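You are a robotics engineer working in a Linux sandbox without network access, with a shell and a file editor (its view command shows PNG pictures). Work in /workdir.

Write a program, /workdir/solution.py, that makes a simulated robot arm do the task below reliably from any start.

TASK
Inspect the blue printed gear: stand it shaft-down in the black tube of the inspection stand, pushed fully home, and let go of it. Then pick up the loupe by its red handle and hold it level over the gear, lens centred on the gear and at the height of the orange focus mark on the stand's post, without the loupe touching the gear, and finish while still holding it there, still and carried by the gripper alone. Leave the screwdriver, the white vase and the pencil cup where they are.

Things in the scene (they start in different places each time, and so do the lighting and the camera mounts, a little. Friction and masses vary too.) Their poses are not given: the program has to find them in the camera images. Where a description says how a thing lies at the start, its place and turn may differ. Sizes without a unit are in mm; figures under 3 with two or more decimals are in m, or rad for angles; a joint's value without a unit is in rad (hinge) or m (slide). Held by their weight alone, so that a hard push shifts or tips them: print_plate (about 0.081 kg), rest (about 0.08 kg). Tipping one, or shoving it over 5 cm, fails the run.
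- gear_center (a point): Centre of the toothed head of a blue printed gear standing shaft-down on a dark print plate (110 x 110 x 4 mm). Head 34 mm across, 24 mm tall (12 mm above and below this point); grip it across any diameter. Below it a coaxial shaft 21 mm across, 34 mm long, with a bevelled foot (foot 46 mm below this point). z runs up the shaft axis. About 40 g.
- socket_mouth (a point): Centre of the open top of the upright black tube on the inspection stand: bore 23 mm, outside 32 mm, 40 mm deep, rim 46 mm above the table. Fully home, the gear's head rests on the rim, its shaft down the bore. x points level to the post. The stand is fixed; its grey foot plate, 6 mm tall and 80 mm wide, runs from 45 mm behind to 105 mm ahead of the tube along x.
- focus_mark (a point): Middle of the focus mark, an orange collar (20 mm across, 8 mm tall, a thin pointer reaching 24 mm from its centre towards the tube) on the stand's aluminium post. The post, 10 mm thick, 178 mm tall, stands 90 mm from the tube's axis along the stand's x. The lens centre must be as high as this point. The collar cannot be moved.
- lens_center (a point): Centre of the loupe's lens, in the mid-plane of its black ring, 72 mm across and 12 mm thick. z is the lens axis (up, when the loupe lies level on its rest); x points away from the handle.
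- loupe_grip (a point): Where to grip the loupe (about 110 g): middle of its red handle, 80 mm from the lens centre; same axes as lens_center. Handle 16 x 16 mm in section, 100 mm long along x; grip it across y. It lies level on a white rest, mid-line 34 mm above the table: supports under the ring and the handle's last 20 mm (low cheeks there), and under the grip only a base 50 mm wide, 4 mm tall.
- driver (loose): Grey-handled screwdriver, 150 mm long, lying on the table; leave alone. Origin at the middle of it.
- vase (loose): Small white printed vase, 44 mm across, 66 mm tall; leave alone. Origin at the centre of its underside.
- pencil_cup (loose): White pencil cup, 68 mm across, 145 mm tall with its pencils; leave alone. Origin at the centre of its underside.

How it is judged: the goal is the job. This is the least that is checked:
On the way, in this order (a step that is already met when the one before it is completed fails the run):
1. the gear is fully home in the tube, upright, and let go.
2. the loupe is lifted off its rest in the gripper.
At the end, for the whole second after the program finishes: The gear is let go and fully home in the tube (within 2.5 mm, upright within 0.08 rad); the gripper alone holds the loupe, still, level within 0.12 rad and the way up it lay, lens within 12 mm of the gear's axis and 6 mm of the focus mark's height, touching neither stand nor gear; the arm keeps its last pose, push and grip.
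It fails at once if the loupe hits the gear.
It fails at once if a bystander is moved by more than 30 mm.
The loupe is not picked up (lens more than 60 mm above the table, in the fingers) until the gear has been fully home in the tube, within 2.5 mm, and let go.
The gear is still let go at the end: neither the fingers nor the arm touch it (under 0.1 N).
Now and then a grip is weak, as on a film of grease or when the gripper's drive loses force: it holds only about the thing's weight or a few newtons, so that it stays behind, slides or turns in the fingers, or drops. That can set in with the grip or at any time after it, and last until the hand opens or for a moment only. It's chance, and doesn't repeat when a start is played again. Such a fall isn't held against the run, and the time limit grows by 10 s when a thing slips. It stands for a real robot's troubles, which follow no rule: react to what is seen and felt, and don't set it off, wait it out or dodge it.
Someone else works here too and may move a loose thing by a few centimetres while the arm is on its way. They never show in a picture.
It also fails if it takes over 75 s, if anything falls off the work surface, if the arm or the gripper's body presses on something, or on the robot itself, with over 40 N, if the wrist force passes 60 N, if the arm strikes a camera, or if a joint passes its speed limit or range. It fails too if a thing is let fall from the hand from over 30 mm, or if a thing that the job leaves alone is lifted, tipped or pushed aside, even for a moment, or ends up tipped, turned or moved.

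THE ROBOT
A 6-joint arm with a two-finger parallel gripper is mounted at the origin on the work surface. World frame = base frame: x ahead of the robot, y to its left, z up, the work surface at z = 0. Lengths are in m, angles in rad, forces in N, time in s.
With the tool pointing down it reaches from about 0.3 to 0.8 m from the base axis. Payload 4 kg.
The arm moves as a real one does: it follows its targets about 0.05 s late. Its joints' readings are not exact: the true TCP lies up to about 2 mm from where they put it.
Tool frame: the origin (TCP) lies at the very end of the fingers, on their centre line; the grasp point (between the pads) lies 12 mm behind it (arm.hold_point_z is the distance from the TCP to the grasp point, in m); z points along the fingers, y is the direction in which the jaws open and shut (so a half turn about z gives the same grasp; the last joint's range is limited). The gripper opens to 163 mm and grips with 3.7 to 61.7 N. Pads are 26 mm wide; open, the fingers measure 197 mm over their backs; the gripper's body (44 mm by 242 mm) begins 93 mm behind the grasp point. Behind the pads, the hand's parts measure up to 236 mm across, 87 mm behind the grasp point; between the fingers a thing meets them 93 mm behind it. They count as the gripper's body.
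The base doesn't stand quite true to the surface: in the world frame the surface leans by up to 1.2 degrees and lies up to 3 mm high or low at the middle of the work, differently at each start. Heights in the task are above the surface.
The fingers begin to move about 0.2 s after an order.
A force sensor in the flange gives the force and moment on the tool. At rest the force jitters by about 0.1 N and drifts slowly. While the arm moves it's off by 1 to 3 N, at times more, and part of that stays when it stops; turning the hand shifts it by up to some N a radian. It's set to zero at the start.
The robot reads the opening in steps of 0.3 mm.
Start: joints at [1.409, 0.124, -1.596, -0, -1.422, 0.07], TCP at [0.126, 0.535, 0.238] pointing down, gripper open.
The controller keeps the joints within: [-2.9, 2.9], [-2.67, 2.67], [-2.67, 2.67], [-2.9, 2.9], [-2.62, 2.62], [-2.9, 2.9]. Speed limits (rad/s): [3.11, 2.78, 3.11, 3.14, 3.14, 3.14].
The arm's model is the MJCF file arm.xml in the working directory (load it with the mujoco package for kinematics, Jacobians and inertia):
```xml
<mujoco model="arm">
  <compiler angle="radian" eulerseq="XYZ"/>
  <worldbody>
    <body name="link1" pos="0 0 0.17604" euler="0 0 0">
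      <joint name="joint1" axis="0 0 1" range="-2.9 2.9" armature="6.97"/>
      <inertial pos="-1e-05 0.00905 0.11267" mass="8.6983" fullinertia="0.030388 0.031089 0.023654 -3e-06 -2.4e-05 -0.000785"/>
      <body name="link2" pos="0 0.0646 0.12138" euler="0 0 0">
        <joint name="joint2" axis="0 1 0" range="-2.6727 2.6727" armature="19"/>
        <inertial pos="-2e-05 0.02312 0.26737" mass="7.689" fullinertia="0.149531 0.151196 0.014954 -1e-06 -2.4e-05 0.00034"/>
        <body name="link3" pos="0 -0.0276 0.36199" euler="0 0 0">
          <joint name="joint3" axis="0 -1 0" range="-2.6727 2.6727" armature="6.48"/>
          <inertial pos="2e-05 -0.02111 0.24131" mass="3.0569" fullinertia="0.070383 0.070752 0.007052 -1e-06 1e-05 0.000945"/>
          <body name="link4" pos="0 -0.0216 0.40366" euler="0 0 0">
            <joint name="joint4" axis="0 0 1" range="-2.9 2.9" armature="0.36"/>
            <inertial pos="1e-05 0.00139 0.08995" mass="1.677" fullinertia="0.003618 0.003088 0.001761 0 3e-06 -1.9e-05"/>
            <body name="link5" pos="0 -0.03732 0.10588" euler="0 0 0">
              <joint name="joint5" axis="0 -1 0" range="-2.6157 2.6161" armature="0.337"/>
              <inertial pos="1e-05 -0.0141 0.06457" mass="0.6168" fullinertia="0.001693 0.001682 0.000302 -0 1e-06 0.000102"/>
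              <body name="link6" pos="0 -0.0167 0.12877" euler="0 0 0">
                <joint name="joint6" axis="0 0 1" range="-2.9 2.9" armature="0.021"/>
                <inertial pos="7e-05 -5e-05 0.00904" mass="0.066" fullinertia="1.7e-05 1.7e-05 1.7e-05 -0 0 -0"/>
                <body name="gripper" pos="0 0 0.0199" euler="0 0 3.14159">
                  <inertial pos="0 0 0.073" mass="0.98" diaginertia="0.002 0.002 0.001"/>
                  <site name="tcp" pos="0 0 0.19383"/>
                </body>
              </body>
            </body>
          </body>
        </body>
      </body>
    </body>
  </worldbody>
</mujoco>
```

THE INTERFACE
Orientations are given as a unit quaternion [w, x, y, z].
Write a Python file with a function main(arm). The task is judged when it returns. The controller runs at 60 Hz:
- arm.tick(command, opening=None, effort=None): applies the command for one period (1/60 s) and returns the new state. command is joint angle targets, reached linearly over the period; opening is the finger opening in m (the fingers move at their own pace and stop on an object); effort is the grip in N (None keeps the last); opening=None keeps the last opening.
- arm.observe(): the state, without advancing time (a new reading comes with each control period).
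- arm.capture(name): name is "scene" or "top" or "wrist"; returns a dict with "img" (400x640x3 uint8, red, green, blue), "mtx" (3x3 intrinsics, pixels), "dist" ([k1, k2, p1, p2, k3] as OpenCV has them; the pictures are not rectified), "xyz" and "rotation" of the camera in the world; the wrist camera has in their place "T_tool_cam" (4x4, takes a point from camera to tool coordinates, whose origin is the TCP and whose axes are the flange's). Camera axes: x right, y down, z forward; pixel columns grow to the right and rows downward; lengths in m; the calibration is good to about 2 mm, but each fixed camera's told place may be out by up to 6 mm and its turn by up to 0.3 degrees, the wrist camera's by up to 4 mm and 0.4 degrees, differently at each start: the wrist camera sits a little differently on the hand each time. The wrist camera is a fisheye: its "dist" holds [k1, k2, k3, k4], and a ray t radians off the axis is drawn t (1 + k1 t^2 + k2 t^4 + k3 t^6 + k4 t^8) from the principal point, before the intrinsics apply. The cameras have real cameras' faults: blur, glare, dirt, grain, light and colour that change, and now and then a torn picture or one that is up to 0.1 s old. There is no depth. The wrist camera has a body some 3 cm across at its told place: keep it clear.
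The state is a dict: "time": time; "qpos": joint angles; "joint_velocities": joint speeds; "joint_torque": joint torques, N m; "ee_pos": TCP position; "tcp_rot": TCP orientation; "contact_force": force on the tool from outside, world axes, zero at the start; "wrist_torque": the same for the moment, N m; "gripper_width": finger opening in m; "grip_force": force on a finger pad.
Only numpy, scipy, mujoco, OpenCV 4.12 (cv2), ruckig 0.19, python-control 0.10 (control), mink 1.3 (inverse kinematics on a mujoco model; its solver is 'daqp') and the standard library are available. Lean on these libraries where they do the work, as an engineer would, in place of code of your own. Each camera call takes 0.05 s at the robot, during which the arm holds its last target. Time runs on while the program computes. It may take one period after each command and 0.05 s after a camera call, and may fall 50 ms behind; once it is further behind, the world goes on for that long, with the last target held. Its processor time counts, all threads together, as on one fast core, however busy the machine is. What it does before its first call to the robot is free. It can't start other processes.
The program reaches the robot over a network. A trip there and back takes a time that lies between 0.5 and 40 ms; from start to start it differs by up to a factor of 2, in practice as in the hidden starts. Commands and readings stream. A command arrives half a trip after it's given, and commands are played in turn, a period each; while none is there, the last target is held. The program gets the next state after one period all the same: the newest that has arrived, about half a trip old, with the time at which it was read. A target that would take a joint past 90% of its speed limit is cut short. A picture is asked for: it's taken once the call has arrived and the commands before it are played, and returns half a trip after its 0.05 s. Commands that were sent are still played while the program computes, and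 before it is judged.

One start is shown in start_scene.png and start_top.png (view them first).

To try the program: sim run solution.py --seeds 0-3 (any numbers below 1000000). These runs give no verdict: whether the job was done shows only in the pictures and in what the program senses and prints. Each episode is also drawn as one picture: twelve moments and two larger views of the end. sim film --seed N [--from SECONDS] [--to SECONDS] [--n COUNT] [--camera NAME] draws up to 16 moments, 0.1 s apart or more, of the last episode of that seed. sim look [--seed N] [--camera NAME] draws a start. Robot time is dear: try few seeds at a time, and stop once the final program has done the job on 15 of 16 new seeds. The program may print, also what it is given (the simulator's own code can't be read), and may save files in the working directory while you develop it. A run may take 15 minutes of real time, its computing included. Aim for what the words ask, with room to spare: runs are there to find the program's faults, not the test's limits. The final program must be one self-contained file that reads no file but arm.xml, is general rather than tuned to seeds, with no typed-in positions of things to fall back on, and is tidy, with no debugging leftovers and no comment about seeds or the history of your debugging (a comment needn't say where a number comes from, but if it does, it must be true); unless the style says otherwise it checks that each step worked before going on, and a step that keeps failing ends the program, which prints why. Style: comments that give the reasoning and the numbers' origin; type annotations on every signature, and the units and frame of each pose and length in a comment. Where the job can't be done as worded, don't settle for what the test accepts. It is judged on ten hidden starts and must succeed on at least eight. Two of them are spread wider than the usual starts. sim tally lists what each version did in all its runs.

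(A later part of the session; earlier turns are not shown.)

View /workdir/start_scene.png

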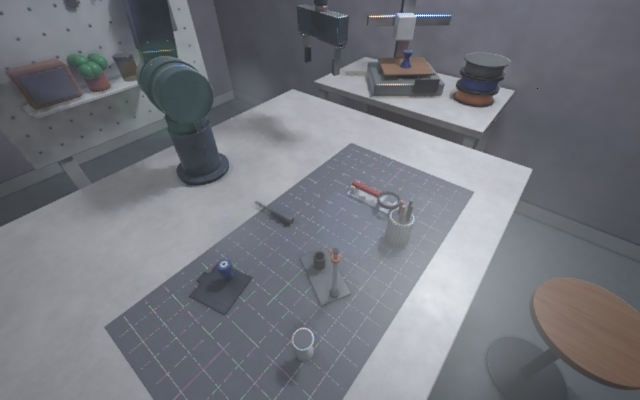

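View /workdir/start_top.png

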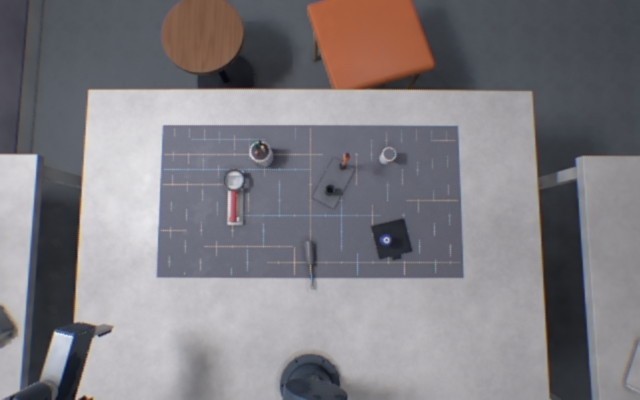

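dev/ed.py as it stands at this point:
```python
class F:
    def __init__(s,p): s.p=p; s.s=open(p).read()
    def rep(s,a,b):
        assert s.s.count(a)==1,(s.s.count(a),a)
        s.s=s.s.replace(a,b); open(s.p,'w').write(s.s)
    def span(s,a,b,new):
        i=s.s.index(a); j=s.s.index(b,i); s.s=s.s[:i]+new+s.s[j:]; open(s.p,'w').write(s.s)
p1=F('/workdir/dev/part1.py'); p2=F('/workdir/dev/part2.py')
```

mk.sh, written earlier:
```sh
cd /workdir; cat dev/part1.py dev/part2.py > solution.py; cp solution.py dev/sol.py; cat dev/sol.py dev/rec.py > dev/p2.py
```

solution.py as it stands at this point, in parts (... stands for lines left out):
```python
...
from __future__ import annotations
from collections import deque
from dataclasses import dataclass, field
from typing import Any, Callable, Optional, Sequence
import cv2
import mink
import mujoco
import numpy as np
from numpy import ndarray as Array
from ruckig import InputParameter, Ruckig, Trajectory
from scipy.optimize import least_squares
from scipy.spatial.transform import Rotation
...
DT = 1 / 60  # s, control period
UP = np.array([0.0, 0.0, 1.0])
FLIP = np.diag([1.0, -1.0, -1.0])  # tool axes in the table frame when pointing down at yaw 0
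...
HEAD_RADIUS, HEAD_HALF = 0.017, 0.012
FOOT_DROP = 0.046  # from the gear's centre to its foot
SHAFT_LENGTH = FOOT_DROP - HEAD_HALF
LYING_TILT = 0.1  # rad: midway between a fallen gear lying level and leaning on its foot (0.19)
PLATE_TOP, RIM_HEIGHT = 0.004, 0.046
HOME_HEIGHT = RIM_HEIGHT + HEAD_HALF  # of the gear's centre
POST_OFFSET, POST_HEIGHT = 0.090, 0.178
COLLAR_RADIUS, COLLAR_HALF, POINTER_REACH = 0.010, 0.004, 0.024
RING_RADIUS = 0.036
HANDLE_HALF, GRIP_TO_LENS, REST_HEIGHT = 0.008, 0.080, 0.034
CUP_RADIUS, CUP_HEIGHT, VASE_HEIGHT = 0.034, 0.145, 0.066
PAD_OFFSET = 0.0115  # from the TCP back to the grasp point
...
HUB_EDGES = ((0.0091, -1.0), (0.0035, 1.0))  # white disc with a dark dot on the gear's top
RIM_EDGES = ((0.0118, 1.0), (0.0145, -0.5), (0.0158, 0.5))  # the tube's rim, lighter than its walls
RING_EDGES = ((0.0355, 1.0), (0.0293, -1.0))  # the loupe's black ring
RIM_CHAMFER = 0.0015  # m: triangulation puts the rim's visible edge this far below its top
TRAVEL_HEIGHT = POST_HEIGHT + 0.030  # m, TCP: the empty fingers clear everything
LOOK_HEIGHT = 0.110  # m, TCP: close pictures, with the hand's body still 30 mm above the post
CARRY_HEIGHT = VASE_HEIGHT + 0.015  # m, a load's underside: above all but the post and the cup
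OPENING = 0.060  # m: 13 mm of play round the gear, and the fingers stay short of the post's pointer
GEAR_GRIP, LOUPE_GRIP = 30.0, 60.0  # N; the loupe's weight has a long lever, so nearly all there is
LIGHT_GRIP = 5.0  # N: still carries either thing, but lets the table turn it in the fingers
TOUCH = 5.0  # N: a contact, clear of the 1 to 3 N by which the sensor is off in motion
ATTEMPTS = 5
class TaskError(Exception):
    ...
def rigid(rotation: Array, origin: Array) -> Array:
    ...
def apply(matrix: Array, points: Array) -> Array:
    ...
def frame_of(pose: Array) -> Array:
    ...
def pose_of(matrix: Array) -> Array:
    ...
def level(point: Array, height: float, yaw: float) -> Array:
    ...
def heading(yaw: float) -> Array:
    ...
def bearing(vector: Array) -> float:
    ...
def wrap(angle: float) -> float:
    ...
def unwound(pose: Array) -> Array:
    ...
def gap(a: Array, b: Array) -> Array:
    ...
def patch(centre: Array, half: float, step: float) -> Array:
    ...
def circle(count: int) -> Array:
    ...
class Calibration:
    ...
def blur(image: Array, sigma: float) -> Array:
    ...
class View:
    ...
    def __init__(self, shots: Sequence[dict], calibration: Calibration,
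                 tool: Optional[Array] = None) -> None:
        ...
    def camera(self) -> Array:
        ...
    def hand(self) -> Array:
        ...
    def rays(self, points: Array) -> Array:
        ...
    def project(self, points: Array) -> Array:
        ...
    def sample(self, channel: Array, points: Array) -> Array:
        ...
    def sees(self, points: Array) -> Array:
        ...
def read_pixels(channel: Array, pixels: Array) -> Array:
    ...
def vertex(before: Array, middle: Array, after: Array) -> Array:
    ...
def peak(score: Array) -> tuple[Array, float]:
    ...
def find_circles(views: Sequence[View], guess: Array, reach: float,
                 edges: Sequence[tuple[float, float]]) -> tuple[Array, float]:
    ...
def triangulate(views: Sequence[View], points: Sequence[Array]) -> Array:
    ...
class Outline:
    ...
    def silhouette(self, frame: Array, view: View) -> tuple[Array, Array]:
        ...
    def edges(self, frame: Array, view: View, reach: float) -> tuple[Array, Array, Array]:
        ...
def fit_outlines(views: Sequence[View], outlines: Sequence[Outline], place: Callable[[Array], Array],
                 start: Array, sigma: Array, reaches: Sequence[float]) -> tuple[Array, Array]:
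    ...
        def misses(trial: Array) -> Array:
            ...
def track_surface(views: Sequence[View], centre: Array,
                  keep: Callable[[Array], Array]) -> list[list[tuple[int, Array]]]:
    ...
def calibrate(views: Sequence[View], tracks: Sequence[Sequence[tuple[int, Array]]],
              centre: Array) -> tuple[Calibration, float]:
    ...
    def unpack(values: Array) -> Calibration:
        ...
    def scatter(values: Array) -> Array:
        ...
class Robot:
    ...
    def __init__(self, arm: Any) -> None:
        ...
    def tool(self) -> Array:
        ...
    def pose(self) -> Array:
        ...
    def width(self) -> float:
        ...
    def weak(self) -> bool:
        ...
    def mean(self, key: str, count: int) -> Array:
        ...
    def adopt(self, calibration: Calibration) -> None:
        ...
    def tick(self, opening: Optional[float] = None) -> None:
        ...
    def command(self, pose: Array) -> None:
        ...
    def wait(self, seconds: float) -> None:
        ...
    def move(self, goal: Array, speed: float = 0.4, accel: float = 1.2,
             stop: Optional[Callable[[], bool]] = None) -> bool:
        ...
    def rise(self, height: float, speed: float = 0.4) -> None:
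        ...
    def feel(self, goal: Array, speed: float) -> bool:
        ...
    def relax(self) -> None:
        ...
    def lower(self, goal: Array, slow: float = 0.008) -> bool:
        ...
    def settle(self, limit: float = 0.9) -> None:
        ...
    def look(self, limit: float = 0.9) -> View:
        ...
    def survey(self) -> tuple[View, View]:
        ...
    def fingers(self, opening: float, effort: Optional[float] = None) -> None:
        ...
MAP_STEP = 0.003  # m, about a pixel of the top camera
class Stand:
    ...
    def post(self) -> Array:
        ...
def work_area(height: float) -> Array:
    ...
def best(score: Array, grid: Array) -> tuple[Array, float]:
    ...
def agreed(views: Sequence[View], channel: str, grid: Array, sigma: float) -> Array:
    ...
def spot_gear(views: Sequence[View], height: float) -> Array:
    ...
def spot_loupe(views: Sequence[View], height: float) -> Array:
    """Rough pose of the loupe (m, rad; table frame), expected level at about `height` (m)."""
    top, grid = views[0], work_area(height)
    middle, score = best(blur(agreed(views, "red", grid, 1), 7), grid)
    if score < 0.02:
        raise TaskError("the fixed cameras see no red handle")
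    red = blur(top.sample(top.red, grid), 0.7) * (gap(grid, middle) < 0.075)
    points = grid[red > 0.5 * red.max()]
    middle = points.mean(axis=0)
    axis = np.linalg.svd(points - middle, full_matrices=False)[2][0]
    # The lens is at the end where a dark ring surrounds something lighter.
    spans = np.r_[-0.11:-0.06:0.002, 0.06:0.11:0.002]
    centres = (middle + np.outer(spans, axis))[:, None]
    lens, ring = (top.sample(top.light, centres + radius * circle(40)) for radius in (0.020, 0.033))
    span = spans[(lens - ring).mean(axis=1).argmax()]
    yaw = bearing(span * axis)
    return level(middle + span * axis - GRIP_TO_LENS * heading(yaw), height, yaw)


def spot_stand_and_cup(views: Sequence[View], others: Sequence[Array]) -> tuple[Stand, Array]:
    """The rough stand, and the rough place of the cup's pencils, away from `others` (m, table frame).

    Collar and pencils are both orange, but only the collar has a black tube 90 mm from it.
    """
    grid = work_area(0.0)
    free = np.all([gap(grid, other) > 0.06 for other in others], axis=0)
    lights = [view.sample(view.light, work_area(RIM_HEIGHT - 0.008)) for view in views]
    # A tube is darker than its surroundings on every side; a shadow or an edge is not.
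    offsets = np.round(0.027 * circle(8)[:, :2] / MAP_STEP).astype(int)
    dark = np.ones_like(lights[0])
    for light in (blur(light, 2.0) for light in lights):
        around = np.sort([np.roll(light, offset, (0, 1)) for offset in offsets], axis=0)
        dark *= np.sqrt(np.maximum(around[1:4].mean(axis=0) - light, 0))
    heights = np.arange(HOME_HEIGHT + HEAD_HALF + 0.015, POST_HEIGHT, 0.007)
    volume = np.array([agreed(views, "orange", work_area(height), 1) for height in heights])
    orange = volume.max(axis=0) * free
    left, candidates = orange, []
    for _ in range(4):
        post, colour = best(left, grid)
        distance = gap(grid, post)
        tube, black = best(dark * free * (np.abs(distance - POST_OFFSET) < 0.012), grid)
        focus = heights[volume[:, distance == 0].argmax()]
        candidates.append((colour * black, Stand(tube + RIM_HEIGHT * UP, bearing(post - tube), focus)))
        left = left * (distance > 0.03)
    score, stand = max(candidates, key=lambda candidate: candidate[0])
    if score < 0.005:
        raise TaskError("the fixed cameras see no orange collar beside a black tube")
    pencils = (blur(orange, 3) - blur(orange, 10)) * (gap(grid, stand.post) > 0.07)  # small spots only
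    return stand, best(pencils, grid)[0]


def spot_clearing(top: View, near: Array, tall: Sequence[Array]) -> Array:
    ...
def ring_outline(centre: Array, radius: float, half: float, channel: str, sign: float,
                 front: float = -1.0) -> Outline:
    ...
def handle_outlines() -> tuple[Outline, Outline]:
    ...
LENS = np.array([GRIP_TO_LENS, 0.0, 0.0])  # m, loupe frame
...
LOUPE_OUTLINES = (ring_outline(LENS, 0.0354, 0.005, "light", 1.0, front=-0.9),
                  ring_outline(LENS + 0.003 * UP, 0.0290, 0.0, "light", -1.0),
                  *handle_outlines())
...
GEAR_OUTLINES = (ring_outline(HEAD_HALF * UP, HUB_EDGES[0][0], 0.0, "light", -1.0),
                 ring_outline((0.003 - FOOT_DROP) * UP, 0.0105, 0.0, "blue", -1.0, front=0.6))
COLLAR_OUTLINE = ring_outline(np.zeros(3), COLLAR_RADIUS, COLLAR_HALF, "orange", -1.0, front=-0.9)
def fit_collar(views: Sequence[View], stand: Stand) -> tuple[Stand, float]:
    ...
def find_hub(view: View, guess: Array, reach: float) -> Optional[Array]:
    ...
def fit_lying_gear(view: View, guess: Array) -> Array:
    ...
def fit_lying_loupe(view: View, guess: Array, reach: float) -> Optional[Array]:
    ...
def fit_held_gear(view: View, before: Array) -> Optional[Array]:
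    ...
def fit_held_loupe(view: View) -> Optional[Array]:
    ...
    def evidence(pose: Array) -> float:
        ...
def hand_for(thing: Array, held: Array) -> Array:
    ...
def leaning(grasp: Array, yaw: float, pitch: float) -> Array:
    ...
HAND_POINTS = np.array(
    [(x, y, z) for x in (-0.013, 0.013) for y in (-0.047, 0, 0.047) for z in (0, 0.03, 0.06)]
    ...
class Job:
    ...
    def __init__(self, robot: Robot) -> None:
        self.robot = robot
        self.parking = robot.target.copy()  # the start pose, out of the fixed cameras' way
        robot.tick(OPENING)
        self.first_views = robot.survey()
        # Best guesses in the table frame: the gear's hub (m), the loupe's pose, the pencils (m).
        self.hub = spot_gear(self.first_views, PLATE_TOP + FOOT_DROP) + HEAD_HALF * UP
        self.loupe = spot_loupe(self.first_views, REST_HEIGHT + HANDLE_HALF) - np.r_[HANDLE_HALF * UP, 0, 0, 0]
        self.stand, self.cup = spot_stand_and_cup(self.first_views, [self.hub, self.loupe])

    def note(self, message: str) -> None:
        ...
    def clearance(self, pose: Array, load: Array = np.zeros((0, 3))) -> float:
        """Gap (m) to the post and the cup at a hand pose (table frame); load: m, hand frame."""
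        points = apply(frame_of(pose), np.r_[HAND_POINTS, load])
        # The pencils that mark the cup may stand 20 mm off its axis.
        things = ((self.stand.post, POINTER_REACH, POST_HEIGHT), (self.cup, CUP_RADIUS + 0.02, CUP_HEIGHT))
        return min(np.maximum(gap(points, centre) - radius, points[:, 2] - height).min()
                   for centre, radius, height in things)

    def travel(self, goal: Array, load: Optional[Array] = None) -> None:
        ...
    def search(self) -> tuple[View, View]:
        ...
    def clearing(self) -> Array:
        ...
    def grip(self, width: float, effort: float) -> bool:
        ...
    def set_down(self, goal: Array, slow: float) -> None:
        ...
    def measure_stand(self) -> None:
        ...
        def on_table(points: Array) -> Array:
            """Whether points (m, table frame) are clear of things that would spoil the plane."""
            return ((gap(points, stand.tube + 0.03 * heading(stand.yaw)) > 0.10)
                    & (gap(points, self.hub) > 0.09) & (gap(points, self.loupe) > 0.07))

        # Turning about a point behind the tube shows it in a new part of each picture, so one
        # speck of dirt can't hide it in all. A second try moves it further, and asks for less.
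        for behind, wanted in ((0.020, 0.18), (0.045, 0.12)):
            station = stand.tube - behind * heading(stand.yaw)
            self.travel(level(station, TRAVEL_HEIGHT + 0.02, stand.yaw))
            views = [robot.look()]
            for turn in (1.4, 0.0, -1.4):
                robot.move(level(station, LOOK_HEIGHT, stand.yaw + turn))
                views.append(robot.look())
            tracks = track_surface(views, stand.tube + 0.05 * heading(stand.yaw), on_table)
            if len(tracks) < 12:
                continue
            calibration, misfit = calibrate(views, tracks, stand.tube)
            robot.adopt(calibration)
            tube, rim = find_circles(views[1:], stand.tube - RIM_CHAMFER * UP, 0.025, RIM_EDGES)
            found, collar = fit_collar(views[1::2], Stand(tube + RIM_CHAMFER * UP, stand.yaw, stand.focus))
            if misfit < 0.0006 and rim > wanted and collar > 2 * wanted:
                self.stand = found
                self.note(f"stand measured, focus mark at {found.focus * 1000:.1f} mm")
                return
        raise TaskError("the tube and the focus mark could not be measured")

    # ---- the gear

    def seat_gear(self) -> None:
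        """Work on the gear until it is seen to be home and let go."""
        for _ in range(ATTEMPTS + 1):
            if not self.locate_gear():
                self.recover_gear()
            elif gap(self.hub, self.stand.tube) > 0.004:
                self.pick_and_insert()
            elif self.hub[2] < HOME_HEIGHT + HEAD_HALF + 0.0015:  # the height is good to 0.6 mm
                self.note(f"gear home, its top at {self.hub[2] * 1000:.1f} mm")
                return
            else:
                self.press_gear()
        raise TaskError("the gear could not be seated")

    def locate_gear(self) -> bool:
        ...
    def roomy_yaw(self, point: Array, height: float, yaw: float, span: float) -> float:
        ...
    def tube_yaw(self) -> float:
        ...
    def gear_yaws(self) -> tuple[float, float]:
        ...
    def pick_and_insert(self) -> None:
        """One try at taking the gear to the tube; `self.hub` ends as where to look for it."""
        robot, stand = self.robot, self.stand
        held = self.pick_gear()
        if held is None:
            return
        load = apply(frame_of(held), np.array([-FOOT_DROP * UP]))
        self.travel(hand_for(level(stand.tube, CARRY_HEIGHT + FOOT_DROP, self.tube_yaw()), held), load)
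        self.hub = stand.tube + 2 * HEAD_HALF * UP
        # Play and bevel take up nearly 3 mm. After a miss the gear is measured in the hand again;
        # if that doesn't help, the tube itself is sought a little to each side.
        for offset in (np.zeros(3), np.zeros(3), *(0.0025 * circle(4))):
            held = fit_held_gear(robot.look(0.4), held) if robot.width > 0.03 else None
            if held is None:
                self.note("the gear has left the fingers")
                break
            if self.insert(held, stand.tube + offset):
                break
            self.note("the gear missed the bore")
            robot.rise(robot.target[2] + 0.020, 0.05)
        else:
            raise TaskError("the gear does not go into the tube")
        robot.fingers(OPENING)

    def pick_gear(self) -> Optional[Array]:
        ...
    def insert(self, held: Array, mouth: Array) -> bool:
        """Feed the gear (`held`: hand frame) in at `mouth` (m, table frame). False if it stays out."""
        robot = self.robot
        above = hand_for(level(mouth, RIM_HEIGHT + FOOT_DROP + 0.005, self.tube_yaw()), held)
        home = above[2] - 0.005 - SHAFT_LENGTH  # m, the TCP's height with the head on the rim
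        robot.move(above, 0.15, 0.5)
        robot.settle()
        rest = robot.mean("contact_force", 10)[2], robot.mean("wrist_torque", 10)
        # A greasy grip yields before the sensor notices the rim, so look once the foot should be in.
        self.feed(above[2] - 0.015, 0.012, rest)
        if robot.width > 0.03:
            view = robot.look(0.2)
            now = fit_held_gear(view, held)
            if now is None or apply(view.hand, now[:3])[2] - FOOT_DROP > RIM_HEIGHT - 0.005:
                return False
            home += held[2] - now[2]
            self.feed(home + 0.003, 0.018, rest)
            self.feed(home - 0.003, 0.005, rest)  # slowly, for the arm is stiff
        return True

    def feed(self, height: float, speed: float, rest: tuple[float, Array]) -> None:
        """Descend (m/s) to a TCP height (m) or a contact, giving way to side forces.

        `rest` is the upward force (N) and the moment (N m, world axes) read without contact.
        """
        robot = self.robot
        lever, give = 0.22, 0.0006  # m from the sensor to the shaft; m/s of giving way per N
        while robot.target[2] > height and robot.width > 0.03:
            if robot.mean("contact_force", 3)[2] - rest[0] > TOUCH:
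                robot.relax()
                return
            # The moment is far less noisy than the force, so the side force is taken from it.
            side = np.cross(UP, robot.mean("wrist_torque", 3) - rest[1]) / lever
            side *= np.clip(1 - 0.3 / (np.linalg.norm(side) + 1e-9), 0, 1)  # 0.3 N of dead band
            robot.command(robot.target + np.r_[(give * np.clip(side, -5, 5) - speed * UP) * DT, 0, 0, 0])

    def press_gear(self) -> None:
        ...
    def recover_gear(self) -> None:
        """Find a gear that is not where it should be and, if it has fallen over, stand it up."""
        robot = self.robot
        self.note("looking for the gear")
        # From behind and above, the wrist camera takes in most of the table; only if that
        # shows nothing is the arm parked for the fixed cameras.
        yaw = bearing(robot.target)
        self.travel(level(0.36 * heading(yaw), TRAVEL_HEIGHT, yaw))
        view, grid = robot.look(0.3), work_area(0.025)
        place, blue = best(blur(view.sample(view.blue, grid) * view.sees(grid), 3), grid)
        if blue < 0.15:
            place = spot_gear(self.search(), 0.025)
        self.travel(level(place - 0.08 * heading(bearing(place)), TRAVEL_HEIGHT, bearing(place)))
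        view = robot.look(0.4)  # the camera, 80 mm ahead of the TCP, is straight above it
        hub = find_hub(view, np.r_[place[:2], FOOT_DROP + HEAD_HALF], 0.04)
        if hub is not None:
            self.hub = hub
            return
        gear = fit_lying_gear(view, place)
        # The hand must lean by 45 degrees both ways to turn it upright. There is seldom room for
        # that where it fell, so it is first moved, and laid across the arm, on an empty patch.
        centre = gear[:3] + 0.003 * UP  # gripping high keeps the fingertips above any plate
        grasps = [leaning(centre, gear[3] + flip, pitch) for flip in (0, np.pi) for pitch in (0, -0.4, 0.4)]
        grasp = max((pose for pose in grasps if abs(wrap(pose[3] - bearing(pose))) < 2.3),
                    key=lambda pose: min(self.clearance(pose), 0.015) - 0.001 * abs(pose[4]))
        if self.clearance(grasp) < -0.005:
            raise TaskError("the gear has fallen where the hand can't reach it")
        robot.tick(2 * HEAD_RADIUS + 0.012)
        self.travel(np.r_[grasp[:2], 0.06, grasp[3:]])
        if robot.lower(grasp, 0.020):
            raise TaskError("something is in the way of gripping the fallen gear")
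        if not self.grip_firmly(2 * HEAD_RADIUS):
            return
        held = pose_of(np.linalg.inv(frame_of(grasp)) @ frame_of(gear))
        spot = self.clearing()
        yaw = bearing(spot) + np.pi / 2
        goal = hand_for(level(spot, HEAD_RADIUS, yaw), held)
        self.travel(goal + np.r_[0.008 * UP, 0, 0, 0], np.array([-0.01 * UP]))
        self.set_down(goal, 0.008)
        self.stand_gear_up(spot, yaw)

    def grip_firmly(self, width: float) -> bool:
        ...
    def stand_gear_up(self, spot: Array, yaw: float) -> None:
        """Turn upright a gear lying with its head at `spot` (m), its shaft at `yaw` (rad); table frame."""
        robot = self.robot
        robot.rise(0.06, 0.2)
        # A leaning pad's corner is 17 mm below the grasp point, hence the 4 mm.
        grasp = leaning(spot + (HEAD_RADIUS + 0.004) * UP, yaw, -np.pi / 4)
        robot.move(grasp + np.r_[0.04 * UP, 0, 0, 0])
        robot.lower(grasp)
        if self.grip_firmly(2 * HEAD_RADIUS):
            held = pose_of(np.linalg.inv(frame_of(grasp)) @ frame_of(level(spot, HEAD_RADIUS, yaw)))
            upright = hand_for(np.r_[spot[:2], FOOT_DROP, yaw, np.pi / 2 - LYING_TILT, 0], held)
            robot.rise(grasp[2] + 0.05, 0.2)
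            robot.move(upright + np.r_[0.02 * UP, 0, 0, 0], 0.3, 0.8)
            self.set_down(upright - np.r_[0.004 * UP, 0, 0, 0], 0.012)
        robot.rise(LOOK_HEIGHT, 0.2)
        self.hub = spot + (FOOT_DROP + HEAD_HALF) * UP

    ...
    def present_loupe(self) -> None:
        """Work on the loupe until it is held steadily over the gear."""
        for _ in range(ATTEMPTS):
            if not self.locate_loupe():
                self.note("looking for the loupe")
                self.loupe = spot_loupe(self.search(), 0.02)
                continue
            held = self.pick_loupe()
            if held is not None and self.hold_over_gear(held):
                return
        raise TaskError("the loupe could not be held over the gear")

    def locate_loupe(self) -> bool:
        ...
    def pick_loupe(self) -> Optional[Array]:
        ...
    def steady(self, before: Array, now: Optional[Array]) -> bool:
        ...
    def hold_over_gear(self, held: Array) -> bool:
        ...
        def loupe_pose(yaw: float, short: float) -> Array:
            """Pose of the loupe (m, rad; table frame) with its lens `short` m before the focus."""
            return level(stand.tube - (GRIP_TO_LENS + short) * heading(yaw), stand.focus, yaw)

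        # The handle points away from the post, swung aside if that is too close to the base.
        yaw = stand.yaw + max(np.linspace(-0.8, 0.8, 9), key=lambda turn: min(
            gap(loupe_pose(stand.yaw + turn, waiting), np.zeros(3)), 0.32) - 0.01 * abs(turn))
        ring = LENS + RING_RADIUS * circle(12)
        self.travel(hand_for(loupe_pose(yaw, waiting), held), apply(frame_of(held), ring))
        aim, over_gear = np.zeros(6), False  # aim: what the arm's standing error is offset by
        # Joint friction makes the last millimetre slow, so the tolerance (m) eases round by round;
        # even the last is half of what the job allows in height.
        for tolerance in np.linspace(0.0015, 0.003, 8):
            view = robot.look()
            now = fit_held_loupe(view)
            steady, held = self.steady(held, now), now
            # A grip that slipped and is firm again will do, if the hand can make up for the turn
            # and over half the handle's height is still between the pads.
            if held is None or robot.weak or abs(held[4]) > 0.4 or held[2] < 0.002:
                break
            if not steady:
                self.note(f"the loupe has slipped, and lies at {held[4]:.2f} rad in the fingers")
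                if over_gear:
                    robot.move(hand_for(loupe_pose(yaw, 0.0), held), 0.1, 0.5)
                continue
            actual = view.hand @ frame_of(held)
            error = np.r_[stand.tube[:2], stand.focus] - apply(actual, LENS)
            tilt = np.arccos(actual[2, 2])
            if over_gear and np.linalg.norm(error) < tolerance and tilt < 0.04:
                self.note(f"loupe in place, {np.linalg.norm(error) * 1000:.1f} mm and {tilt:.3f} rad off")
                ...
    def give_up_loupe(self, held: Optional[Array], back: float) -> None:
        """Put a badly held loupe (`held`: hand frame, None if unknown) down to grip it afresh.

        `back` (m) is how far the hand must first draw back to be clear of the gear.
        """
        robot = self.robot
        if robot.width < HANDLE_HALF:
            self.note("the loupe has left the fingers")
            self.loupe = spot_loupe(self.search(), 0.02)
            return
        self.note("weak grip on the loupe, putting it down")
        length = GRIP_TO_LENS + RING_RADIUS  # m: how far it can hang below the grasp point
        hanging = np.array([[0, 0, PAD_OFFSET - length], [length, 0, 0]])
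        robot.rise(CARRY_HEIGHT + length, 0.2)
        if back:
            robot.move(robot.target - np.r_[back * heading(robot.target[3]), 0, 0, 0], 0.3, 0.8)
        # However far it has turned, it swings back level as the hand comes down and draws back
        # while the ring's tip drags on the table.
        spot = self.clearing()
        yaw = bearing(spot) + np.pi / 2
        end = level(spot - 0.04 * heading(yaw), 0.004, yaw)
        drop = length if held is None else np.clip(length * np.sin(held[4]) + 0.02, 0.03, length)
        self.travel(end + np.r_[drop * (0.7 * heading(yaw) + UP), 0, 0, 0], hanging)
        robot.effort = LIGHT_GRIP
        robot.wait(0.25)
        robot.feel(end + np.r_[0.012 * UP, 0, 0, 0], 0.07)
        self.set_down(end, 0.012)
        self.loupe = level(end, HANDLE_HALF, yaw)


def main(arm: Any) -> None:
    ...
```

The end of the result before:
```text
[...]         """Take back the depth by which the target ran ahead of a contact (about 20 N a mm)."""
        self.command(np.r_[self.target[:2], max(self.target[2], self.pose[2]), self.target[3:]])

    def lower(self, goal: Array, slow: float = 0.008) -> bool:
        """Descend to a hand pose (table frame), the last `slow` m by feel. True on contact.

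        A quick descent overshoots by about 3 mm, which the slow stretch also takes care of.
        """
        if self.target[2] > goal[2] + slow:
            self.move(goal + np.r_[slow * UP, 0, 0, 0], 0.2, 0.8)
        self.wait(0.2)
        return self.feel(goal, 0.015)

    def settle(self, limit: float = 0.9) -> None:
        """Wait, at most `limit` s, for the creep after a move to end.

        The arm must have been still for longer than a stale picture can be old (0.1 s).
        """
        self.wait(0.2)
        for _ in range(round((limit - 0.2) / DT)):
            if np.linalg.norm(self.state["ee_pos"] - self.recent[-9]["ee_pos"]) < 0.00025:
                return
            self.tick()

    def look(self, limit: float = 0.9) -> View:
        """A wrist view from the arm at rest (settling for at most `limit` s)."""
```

```bash
cd /workdir/dev; python - <<'E'
from ed import *
p2.rep('''            held = fit_held_gear(robot.look(0.4), held) if robot.width > 0.03 else None
            if held is None:
                self.note("the gear has left the fingers")
                break
''','''            seen = fit_held_gear(robot.look(0.4), held)
            if not self.holds_gear:
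                self.note("the gear has left the fingers")
                break
            held = held if seen is None else seen  # one bad picture is no reason to let go
''')
p2.rep("        if robot.width > 0.03:\n","        if self.holds_gear:\n")
p2.rep("and robot.width > 0.03:","and self.holds_gear:")
p2.rep('''    def seat_gear(self)''','''    @property
    def holds_gear(self) -> bool:
        """Whether the closed fingers are still held apart by the gear's head."""
        return self.robot.width > 2 * HEAD_RADIUS - 0.004

    def seat_gear(self)''')
p2.rep('''        self.loupe = spot_loupe(self.first_views, REST_HEIGHT + HANDLE_HALF) - np.r_[HANDLE_HALF * UP, 0, 0, 0]
''','''        self.loupe = spot_loupe(self.first_views, REST_HEIGHT)
''')
p2.rep('''expected level at about `height` (m)."""
    top, grid = views[0], work_area(height)''','''its mid-line at about `height` (m)."""
    top, grid = views[0], work_area(height + HANDLE_HALF)''')
p2.s=p2.s.replace("spot_loupe(self.search(), 0.02)","spot_loupe(self.search(), HANDLE_HALF)")
p2.rep('''        things = ((self.stand.post, POINTER_REACH, POST_HEIGHT), (self.cup, CUP_RADIUS + 0.02, CUP_HEIGHT))''','''        things = ((self.stand.post, POINTER_REACH, POST_HEIGHT),
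                  (self.cup, CUP_RADIUS + 0.02, CUP_HEIGHT))''')
p2.rep('''            found, collar = fit_collar(views[1::2], Stand(tube + RIM_CHAMFER * UP, stand.yaw, stand.focus))
''','''            found = Stand(tube + RIM_CHAMFER * UP, stand.yaw, stand.focus)
            found, collar = fit_collar(views[1::2], found)
            # Sound measurements have a misfit under 0.2 mm, and scores over 0.2 (rim) and 0.6.
''')
p2.rep('''        grasps = [leaning(centre, gear[3] + flip, pitch) for flip in (0, np.pi) for pitch in (0, -0.4, 0.4)]''','''        grasps = [leaning(centre, gear[3] + flip, pitch)
                  for flip in (0, np.pi) for pitch in (0, -0.4, 0.4)]''')
p2.rep('''"""Turn upright a gear lying with its head at `spot` (m), its shaft at `yaw` (rad); table frame."""''','''"""Turn upright a gear lying with its head at `spot`, shaft at `yaw`; m, rad, table frame."""''')
p2.rep('''                self.note(f"loupe in place, {np.linalg.norm(error) * 1000:.1f} mm and {tilt:.3f} rad off")''','''                self.note(f"loupe in place, {distance * 1000:.1f} mm and {tilt:.3f} rad off")''')
p2.rep('''            tilt = np.arccos(actual[2, 2])
            if over_gear and np.linalg.norm(error) < tolerance''','''            distance, tilt = np.linalg.norm(error), np.arccos(min(actual[2, 2], 1.0))
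            if over_gear and distance < tolerance''')
p2.rep('''    if score < 0.02:
''','''    if score < 0.02:  # the handle scores about 0.08 at the least
''')
p2.rep('''    if score < 0.005:
''','''    if score < 0.005:  # the stand scores over 0.06
''')
E
sh mk.sh; cd ..; grep -oE "def \w+" solution.py | sort | uniq -d; wc -l dev/part?.py; sed -n '/^class Job/,$p' solution.py
```

```text
def __init__
  574 dev/part1.py
  747 dev/part2.py
 1321 total
class Job:
    """The steps of the task, each with its check and its way of trying again."""

    def __init__(self, robot: Robot) -> None:
        self.robot = robot
        self.parking = robot.target.copy()  # the start pose, out of the fixed cameras' way
        robot.tick(OPENING)
        self.first_views = robot.survey()
        # Best guesses in the table frame: the gear's hub (m), the loupe's pose, the pencils (m).
        self.hub = spot_gear(self.first_views, PLATE_TOP + FOOT_DROP) + HEAD_HALF * UP
        self.loupe = spot_loupe(self.first_views, REST_HEIGHT)
        self.stand, self.cup = spot_stand_and_cup(self.first_views, [self.hub, self.loupe])

    def note(self, message: str) -> None:
        """Report progress."""
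        print(f"{self.robot.state['time']:5.1f} s  {message}")

    # ---- getting about

    def clearance(self, pose: Array, load: Array = np.zeros((0, 3))) -> float:
        """Gap (m) to the post and the cup at a hand pose (table frame); load: m, hand frame."""
        points = apply(frame_of(pose), np.r_[HAND_POINTS, load])
        # The pencils that mark the cup may stand 20 mm off its axis.
        things = ((self.stand.post, POINTER_REACH, POST_HEIGHT),
                  (self.cup, CUP_RADIUS + 0.02, CUP_HEIGHT))
        return min(np.maximum(gap(points, centre) - radius, points[:, 2] - height).min()
                   for centre, radius, height in things)

    def travel(self, goal: Array, load: Optional[Array] = None) -> None:
        """Go up, across and down to a hand pose (table frame); load: its points, m, hand frame.

        A load is carried gently, and low if that way is clear, so that it hasn't far to fall.
        """
        robot, goal = self.robot, unwound(goal)
        start, legs = unwound(robot.target), [goal]
        if gap((start + goal) / 2, np.zeros(3)) < 0.28 and gap(start, goal) > 0.3:  # round the base
            middle = (bearing(start) + bearing(goal)) / 2
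            legs.insert(0, level(0.4 * heading(middle), 0.0, middle))
        height, speed, accel = max(TRAVEL_HEIGHT, goal[2]), 0.45, 1.3
        if load is not None:
            hang = max(-load[:, 2].min(), 0.0)
            height, speed, accel = max(CARRY_HEIGHT + hang, goal[2]), 0.3, 0.8
            stops = [np.r_[pose[:2], height, pose[3:]] for pose in (start, *legs)]
            path = np.concatenate([np.linspace(a, b, 20) for a, b in zip(stops, stops[1:])])
            if min(self.clearance(pose, load) for pose in path) < 0.025:
                height = TRAVEL_HEIGHT + hang
        robot.rise(height, speed)
        for leg in legs:
            robot.move(np.r_[leg[:2], height, leg[3:]], speed, accel)
        if goal[2] < height - 0.001:
            robot.move(goal, speed, accel)

    def search(self) -> tuple[View, View]:
        """Open the hand, take the arm out of the way and look with the fixed cameras."""
        self.robot.tick(OPENING)
        self.travel(self.parking)
        return self.robot.survey()

    def clearing(self) -> Array:
        """An empty patch of table (m, table frame) near the hand."""
        return spot_clearing(self.first_views[0], self.robot.target, [self.stand.post, self.cup])

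    def grip(self, width: float, effort: float) -> bool:
        """Close on something `width` (m) across with `effort` (N). False if that isn't felt."""
        self.robot.fingers(0.0, effort)
        return abs(self.robot.width - width) < 0.003 and not self.robot.weak

    def set_down(self, goal: Array, slow: float) -> None:
        """Lower a load to a hand pose (table frame), the last `slow` m by feel, and let go.

        The grip is eased first, so that the load turns to suit what it is put on.
        """
        self.robot.effort = LIGHT_GRIP
        self.robot.lower(goal, slow)
        self.robot.fingers(OPENING, GEAR_GRIP)

    # ---- the stand

    def measure_stand(self) -> None:
        """Calibrate over the stand, and measure its tube and focus mark."""
        robot, stand = self.robot, self.stand

        def on_table(points: Array) -> Array:
            """Whether points (m, table frame) are clear of things that would spoil the plane."""
            return ((gap(points, stand.tube + 0.03 * heading(stand.yaw)) > 0.10)
                    & (gap(points, self.hub) > 0.09) & (gap(points, self.loupe) > 0.07))

        # Turning about a point behind the tube shows it in a new part of each picture, so one
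        # speck of dirt can't hide it in all. A second try moves it further, and asks for less.
        for behind, wanted in ((0.020, 0.18), (0.045, 0.12)):
            station = stand.tube - behind * heading(stand.yaw)
            self.travel(level(station, TRAVEL_HEIGHT + 0.02, stand.yaw))
            views = [robot.look()]
            for turn in (1.4, 0.0, -1.4):
                robot.move(level(station, LOOK_HEIGHT, stand.yaw + turn))
                views.append(robot.look())
            tracks = track_surface(views, stand.tube + 0.05 * heading(stand.yaw), on_table)
            if len(tracks) < 12:
                continue
            calibration, misfit = calibrate(views, tracks, stand.tube)
            robot.adopt(calibration)
            tube, rim = find_circles(views[1:], stand.tube - RIM_CHAMFER * UP, 0.025, RIM_EDGES)
            found = Stand(tube + RIM_CHAMFER * UP, stand.yaw, stand.focus)
            found, collar = fit_collar(views[1::2], found)
            # Sound measurements have a misfit under 0.2 mm, and scores over 0.2 (rim) and 0.6.
            if misfit < 0.0006 and rim > wanted and collar > 2 * wanted:
                self.stand = found
                self.note(f"stand measured, focus mark at {found.focus * 1000:.1f} mm")
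                return
        raise TaskError("the tube and the focus mark could not be measured")

    # ---- the gear

    @property
    def holds_gear(self) -> bool:
        """Whether the closed fingers are still held apart by the gear's head."""
        return self.robot.width > 2 * HEAD_RADIUS - 0.004

    def seat_gear(self) -> None:
        """Work on the gear until it is seen to be home and let go."""
        for _ in range(ATTEMPTS + 1):
            if not self.locate_gear():
                self.recover_gear()
            elif gap(self.hub, self.stand.tube) > 0.004:
                self.pick_and_insert()
            elif self.hub[2] < HOME_HEIGHT + HEAD_HALF + 0.0015:  # the height is good to 0.6 mm
                self.note(f"gear home, its top at {self.hub[2] * 1000:.1f} mm")
                return
            else:
                self.press_gear()
        raise TaskError("the gear could not be seated")

    def locate_gear(self) -> bool:
        """Measure the upright gear's hub, ending above it, turned to grip. False if not seen."""
        robot = self.robot
        if gap(robot.target, self.hub) > 0.03:  # from afar, and widely: it may have been moved
            self.travel(level(self.hub, TRAVEL_HEIGHT, self.gear_yaws()[0]))
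            hub = find_hub(robot.look(0.3), self.hub, 0.07)
            self.hub = self.hub if hub is None else hub
        robot.rise(LOOK_HEIGHT, 0.2)
        for _ in range(2):
            views, hubs = [], []
            for yaw in self.gear_yaws():  # turning the hand gives the camera a baseline of 100 mm
                robot.move(level(self.hub, LOOK_HEIGHT, yaw))
                views.append(robot.look(0.6))
                hubs.append(find_hub(views[-1], self.hub, 0.04))
                if hubs[-1] is None:
                    return False
            hub = triangulate(views, hubs)
            # The sight lines must meet, and at a height that a gear standing on the table, on a
            # plate or in the tube can have. If not, it was moved between the pictures.
            miss = np.linalg.norm(views[1].project(hub) - views[1].project(hubs[1]))  # pixels
            spare = RIM_HEIGHT if gap(hub, self.stand.tube) < 0.01 else 0.006  # m
            if miss < 2.0 and -0.004 < hub[2] - FOOT_DROP - HEAD_HALF < spare + 0.004:
                self.hub = hub
                return True
            self.hub = hubs[1]
        return False

    def roomy_yaw(self, point: Array, height: float, yaw: float, span: float) -> float:
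        """Hand yaw within `span` of `yaw` (rad) for a TCP over `point` at `height` (m); table frame.

        The wide body should pass the post and the cup by 60 mm; beyond that, it turns least.
        """
        return yaw + max(np.linspace(-span, span, 21), key=lambda turn: min(
            self.clearance(level(point, height, yaw + turn)), 0.06) - 0.005 * abs(turn))

    def tube_yaw(self) -> float:
        """Hand yaw (rad, table frame) for work at the tube."""
        return self.roomy_yaw(self.stand.tube, RIM_HEIGHT, self.stand.yaw, 0.6)

    def gear_yaws(self) -> tuple[float, float]:
        """Hand yaws (rad, table frame) for the two views of the gear; the second is for gripping."""
        if gap(self.hub, self.stand.tube) < 0.004:
            yaw = self.tube_yaw()
            return yaw, yaw - np.copysign(1.4, wrap(yaw - bearing(self.hub)))
        height = self.hub[2] - HEAD_HALF - PAD_OFFSET
        turn = self.roomy_yaw(self.hub, height, bearing(self.hub), 1.5) - bearing(self.hub)
        # The side view is on the side the hand is turned to already, if the last joint allows.
        now = wrap(self.robot.target[3] - bearing(self.robot.target))
        side = min((side for side in (turn - 1.4, turn + 1.4) if abs(side) < 2.3),
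                   key=lambda side: abs(side - now))
        return bearing(self.hub) + side, bearing(self.hub) + turn

    def pick_and_insert(self) -> None:
        """One try at taking the gear to the tube; `self.hub` ends as where to look for it."""
        robot, stand = self.robot, self.stand
        held = self.pick_gear()
        if held is None:
            return
        load = apply(frame_of(held), np.array([-FOOT_DROP * UP]))
        self.travel(hand_for(level(stand.tube, CARRY_HEIGHT + FOOT_DROP, self.tube_yaw()), held), load)
        self.hub = stand.tube + 2 * HEAD_HALF * UP
        # Play and bevel take up nearly 3 mm. After a miss the gear is measured in the hand again;
        # if that doesn't help, the tube itself is sought a little to each side.
        for offset in (np.zeros(3), np.zeros(3), *(0.0025 * circle(4))):
            seen = fit_held_gear(robot.look(0.4), held)
            if not self.holds_gear:
                self.note("the gear has left the fingers")
                break
            held = held if seen is None else seen  # one bad picture is no reason to let go
            if self.insert(held, stand.tube + offset):
                break
            self.note("the gear missed the bore")
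            robot.rise(robot.target[2] + 0.020, 0.05)
        else:
            raise TaskError("the gear does not go into the tube")
        robot.fingers(OPENING)

    def pick_gear(self) -> Optional[Array]:
        """Grip and lift the gear; its pose in the hand frame (m, rad), or None if let go again."""
        robot = self.robot
        # Gripping 2 mm high keeps the fingertips off the tube's rim later on.
        grasp = level(self.hub, self.hub[2] - HEAD_HALF - PAD_OFFSET + 0.002, robot.target[3])
        if robot.lower(grasp):
            self.note("the fingers met something on the way down")
            return None
        for _ in range(3):
            hub = find_hub(robot.look(0.3), self.hub, 0.03)
            if hub is None or gap(hub, self.hub) > 0.003:
                self.note("the gear is not between the fingers")
                return None
            if self.grip(2 * HEAD_RADIUS, GEAR_GRIP):
                view = robot.look(0.3)
                centre = apply(np.linalg.inv(view.hand), hub - HEAD_HALF * UP)
                held = fit_held_gear(view, np.r_[centre, 0, 0, 0])
                if held is not None and not robot.weak:
                    robot.rise(grasp[2] + 0.010, 0.1)
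                    lifted = fit_held_gear(robot.look(0.3), held)
                    if lifted is not None and abs(lifted[2] - held[2]) < 0.0015 and not robot.weak:
                        return lifted
            self.note("weak grip on the gear, taking it again")
            self.set_down(grasp, 0.012)
            if abs(robot.target[2] - grasp[2]) > 0.001:  # it had slid, and touched down early
                robot.feel(grasp, 0.03)
        return None

    def insert(self, held: Array, mouth: Array) -> bool:
        """Feed the gear (`held`: hand frame) in at `mouth` (m, table frame). False if it stays out."""
        robot = self.robot
        above = hand_for(level(mouth, RIM_HEIGHT + FOOT_DROP + 0.005, self.tube_yaw()), held)
        home = above[2] - 0.005 - SHAFT_LENGTH  # m, the TCP's height with the head on the rim
        robot.move(above, 0.15, 0.5)
        robot.settle()
        rest = robot.mean("contact_force", 10)[2], robot.mean("wrist_torque", 10)
        # A greasy grip yields before the sensor notices the rim, so look once the foot should be in.
        self.feed(above[2] - 0.015, 0.012, rest)
        if self.holds_gear:
            view = robot.look(0.2)
            now = fit_held_gear(view, held)
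            if now is None or apply(view.hand, now[:3])[2] - FOOT_DROP > RIM_HEIGHT - 0.005:
                return False
            home += held[2] - now[2]
            self.feed(home + 0.003, 0.018, rest)
            self.feed(home - 0.003, 0.005, rest)  # slowly, for the arm is stiff
        return True

    def feed(self, height: float, speed: float, rest: tuple[float, Array]) -> None:
        """Descend (m/s) to a TCP height (m) or a contact, giving way to side forces.

        `rest` is the upward force (N) and the moment (N m, world axes) read without contact.
        """
        robot = self.robot
        lever, give = 0.22, 0.0006  # m from the sensor to the shaft; m/s of giving way per N
        while robot.target[2] > height and self.holds_gear:
            if robot.mean("contact_force", 3)[2] - rest[0] > TOUCH:
                robot.relax()
                return
            # The moment is far less noisy than the force, so the side force is taken from it.
            side = np.cross(UP, robot.mean("wrist_torque", 3) - rest[1]) / lever
            side *= np.clip(1 - 0.3 / (np.linalg.norm(side) + 1e-9), 0, 1)  # 0.3 N of dead band
            robot.command(robot.target + np.r_[(give * np.clip(side, -5, 5) - speed * UP) * DT, 0, 0, 0])

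    def press_gear(self) -> None:
        """Push a gear that sits high in the tube home with the closed fingertips."""
        robot = self.robot
        self.note(f"the gear's top is at {self.hub[2] * 1000:.1f} mm, pressing it home")
        robot.move(level(self.stand.tube, max(LOOK_HEIGHT, self.hub[2] + 0.015), self.tube_yaw()))
        robot.fingers(0.0)
        robot.lower(level(self.stand.tube, HOME_HEIGHT + HEAD_HALF - 0.003, robot.target[3]),
                    self.hub[2] - HOME_HEIGHT - HEAD_HALF + 0.010)
        robot.rise(LOOK_HEIGHT, 0.2)
        robot.fingers(OPENING)

    def recover_gear(self) -> None:
        """Find a gear that is not where it should be and, if it has fallen over, stand it up."""
        robot = self.robot
        self.note("looking for the gear")
        # From behind and above, the wrist camera takes in most of the table; only if that
        # shows nothing is the arm parked for the fixed cameras.
        yaw = bearing(robot.target)
        self.travel(level(0.36 * heading(yaw), TRAVEL_HEIGHT, yaw))
        view, grid = robot.look(0.3), work_area(0.025)
        place, blue = best(blur(view.sample(view.blue, grid) * view.sees(grid), 3), grid)
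        if blue < 0.15:
            place = spot_gear(self.search(), 0.025)
        self.travel(level(place - 0.08 * heading(bearing(place)), TRAVEL_HEIGHT, bearing(place)))
        view = robot.look(0.4)  # the camera, 80 mm ahead of the TCP, is straight above it
        hub = find_hub(view, np.r_[place[:2], FOOT_DROP + HEAD_HALF], 0.04)
        if hub is not None:
            self.hub = hub
            return
        gear = fit_lying_gear(view, place)
        # The hand must lean by 45 degrees both ways to turn it upright. There is seldom room for
        # that where it fell, so it is first moved, and laid across the arm, on an empty patch.
        centre = gear[:3] + 0.003 * UP  # gripping high keeps the fingertips above any plate
        grasps = [leaning(centre, gear[3] + flip, pitch)
                  for flip in (0, np.pi) for pitch in (0, -0.4, 0.4)]
        grasp = max((pose for pose in grasps if abs(wrap(pose[3] - bearing(pose))) < 2.3),
                    key=lambda pose: min(self.clearance(pose), 0.015) - 0.001 * abs(pose[4]))
        if self.clearance(grasp) < -0.005:
            raise TaskError("the gear has fallen where the hand can't reach it")
        robot.tick(2 * HEAD_RADIUS + 0.012)
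        self.travel(np.r_[grasp[:2], 0.06, grasp[3:]])
        if robot.lower(grasp, 0.020):
            raise TaskError("something is in the way of gripping the fallen gear")
        if not self.grip_firmly(2 * HEAD_RADIUS):
            return
        held = pose_of(np.linalg.inv(frame_of(grasp)) @ frame_of(gear))
        spot = self.clearing()
        yaw = bearing(spot) + np.pi / 2
        goal = hand_for(level(spot, HEAD_RADIUS, yaw), held)
        self.travel(goal + np.r_[0.008 * UP, 0, 0, 0], np.array([-0.01 * UP]))
        self.set_down(goal, 0.008)
        self.stand_gear_up(spot, yaw)

    def grip_firmly(self, width: float) -> bool:
        """Grip the fallen gear (`width` in m), opening again if the grip is weak."""
        for _ in range(3):
            if self.grip(width, GEAR_GRIP):
                return True
            self.robot.fingers(width + 0.012)
        return False

    def stand_gear_up(self, spot: Array, yaw: float) -> None:
        """Turn upright a gear lying with its head at `spot`, shaft at `yaw`; m, rad, table frame."""
        robot = self.robot
        robot.rise(0.06, 0.2)
        # A leaning pad's corner is 17 mm below the grasp point, hence the 4 mm.
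        grasp = leaning(spot + (HEAD_RADIUS + 0.004) * UP, yaw, -np.pi / 4)
        robot.move(grasp + np.r_[0.04 * UP, 0, 0, 0])
        robot.lower(grasp)
        if self.grip_firmly(2 * HEAD_RADIUS):
            held = pose_of(np.linalg.inv(frame_of(grasp)) @ frame_of(level(spot, HEAD_RADIUS, yaw)))
            upright = hand_for(np.r_[spot[:2], FOOT_DROP, yaw, np.pi / 2 - LYING_TILT, 0], held)
            robot.rise(grasp[2] + 0.05, 0.2)
            robot.move(upright + np.r_[0.02 * UP, 0, 0, 0], 0.3, 0.8)
            self.set_down(upright - np.r_[0.004 * UP, 0, 0, 0], 0.012)
        robot.rise(LOOK_HEIGHT, 0.2)
        self.hub = spot + (FOOT_DROP + HEAD_HALF) * UP

    # ---- the loupe

    def present_loupe(self) -> None:
        """Work on the loupe until it is held steadily over the gear."""
        for _ in range(ATTEMPTS):
            if not self.locate_loupe():
                self.note("looking for the loupe")
                self.loupe = spot_loupe(self.search(), HANDLE_HALF)
                continue
            held = self.pick_loupe()
            if held is not None and self.hold_over_gear(held):
                return
        raise TaskError("the loupe could not be held over the gear")

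    def locate_loupe(self) -> bool:
        """Measure the lying loupe's pose, ending above its grip point. False if not seen."""
        robot = self.robot
        self.travel(level(self.loupe, TRAVEL_HEIGHT, self.loupe[3]))
        # First from afar, and widely (m), for it may have been moved; then from close by.
        for height, reach, patience in ((TRAVEL_HEIGHT, 0.07, 0.3), (LOOK_HEIGHT, 0.04, 0.6)):
            robot.move(level(self.loupe, height, self.loupe[3]))
            pose = fit_lying_loupe(robot.look(patience), self.loupe, reach)
            if pose is None:
                return False
            self.loupe = pose
        return True

    def pick_loupe(self) -> Optional[Array]:
        """Grip and lift the loupe; its pose in the hand frame (m, rad), or None if let go again."""
        robot, loupe = self.robot, self.loupe
        # The handle fixes the yaw, so the body can only lean out of the way of the post or the cup.
        # On the bare table the fingertips must stay a few millimetres above it.
        point = np.r_[loupe[:2], max(loupe[2], PAD_OFFSET + 0.003)]
        grasp = max((leaning(point, loupe[3], pitch) for pitch in (0, -0.15, 0.15, -0.3, 0.3)),
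                    key=lambda pose: min(self.clearance(pose), 0.012) - 0.001 * abs(pose[4]))
        robot.move(np.r_[grasp[:2], robot.target[2], grasp[3:]])
        if robot.lower(grasp) and robot.pose[2] > grasp[2] + 0.003:
            self.note("the fingers met something on the way down")
            return None
        for _ in range(3):
            seen = fit_lying_loupe(robot.look(0.3), loupe, 0.03)
            if seen is None or gap(seen, loupe) > 0.004:
                self.note("the loupe is not between the fingers")
                return None
            if self.grip(2 * HANDLE_HALF, LOUPE_GRIP):
                held = fit_held_loupe(robot.look(0.3))
                if held is not None and not robot.weak:
                    robot.rise(grasp[2] + 0.012, 0.1)
                    lifted = fit_held_loupe(robot.look(0.3))
                    if self.steady(held, lifted):
                        return lifted
            self.note("weak grip on the loupe, taking it again")
            self.set_down(grasp, 0.014)
        return None

    def steady(self, before: Array, now: Optional[Array]) -> bool:
        """Whether the grip is firm and the loupe has stayed put (poses: m, rad; hand frame)."""
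        if now is None or self.robot.weak:
            return False
        # The lens's measured height changes by up to 1.5 mm with what is behind the ring.
        return np.linalg.norm(apply(frame_of(now), LENS) - apply(frame_of(before), LENS)) < 0.003

    def hold_over_gear(self, held: Array) -> bool:
        """Carry the loupe (`held`: hand frame) to the focus. False if it had to be let go."""
        robot, stand = self.robot, self.stand
        waiting = RING_RADIUS + HEAD_RADIUS + 0.012  # m from the focus: the ring is clear of the gear

        def loupe_pose(yaw: float, short: float) -> Array:
            """Pose of the loupe (m, rad; table frame) with its lens `short` m before the focus."""
            return level(stand.tube - (GRIP_TO_LENS + short) * heading(yaw), stand.focus, yaw)

        # The handle points away from the post, swung aside if that is too close to the base.
        yaw = stand.yaw + max(np.linspace(-0.8, 0.8, 9), key=lambda turn: min(
            gap(loupe_pose(stand.yaw + turn, waiting), np.zeros(3)), 0.32) - 0.01 * abs(turn))
        ring = LENS + RING_RADIUS * circle(12)
        self.travel(hand_for(loupe_pose(yaw, waiting), held), apply(frame_of(held), ring))
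        aim, over_gear = np.zeros(6), False  # aim: what the arm's standing error is offset by
        # Joint friction makes the last millimetre slow, so the tolerance (m) eases round by round;
        # even the last is half of what the job allows in height.
        for tolerance in np.linspace(0.0015, 0.003, 8):
            view = robot.look()
            now = fit_held_loupe(view)
            steady, held = self.steady(held, now), now
            # A grip that slipped and is firm again will do, if the hand can make up for the turn
            # and over half the handle's height is still between the pads.
            if held is None or robot.weak or abs(held[4]) > 0.4 or held[2] < 0.002:
                break
            if not steady:
                self.note(f"the loupe has slipped, and lies at {held[4]:.2f} rad in the fingers")
                if over_gear:
                    robot.move(hand_for(loupe_pose(yaw, 0.0), held), 0.1, 0.5)
                continue
            actual = view.hand @ frame_of(held)
            error = np.r_[stand.tube[:2], stand.focus] - apply(actual, LENS)
            distance, tilt = np.linalg.norm(error), np.arccos(min(actual[2, 2], 1.0))
            if over_gear and distance < tolerance and tilt < 0.04:
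                self.note(f"loupe in place, {distance * 1000:.1f} mm and {tilt:.3f} rad off")
                return True
            aim[:3] = np.clip(error, -0.002, 0.002) / 2 if over_gear else 0.0
            robot.move(hand_for(loupe_pose(yaw, 0.0), held) + aim, 0.15, 0.5)
            over_gear = True
        self.give_up_loupe(held, over_gear * waiting)
        return False

    def give_up_loupe(self, held: Optional[Array], back: float) -> None:
        """Put a badly held loupe (`held`: hand frame, None if unknown) down to grip it afresh.

        `back` (m) is how far the hand must first draw back to be clear of the gear.
        """
        robot = self.robot
        if robot.width < HANDLE_HALF:
            self.note("the loupe has left the fingers")
            self.loupe = spot_loupe(self.search(), HANDLE_HALF)
            return
        self.note("weak grip on the loupe, putting it down")
        length = GRIP_TO_LENS + RING_RADIUS  # m: how far it can hang below the grasp point
        hanging = np.array([[0, 0, PAD_OFFSET - length], [length, 0, 0]])
        robot.rise(CARRY_HEIGHT + length, 0.2)
        if back:
            robot.move(robot.target - np.r_[back * heading(robot.target[3]), 0, 0, 0], 0.3, 0.8)
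        # However far it has turned, it swings back level as the hand comes down and draws back
        # while the ring's tip drags on the table.
        spot = self.clearing()
        yaw = bearing(spot) + np.pi / 2
        end = level(spot - 0.04 * heading(yaw), 0.004, yaw)
        drop = length if held is None else np.clip(length * np.sin(held[4]) + 0.02, 0.03, length)
        self.travel(end + np.r_[drop * (0.7 * heading(yaw) + UP), 0, 0, 0], hanging)
        robot.effort = LIGHT_GRIP
        robot.wait(0.25)
        robot.feel(end + np.r_[0.012 * UP, 0, 0, 0], 0.07)
        self.set_down(end, 0.012)
        self.loupe = level(end, HANDLE_HALF, yaw)


def main(arm: Any) -> None:
    """Do the job, or stop and say why not."""
    try:
        job = Job(Robot(arm))
        job.measure_stand()
        job.seat_gear()
        job.present_loupe()
    except TaskError as error:
        print(f"Stopped: {error}.")
```

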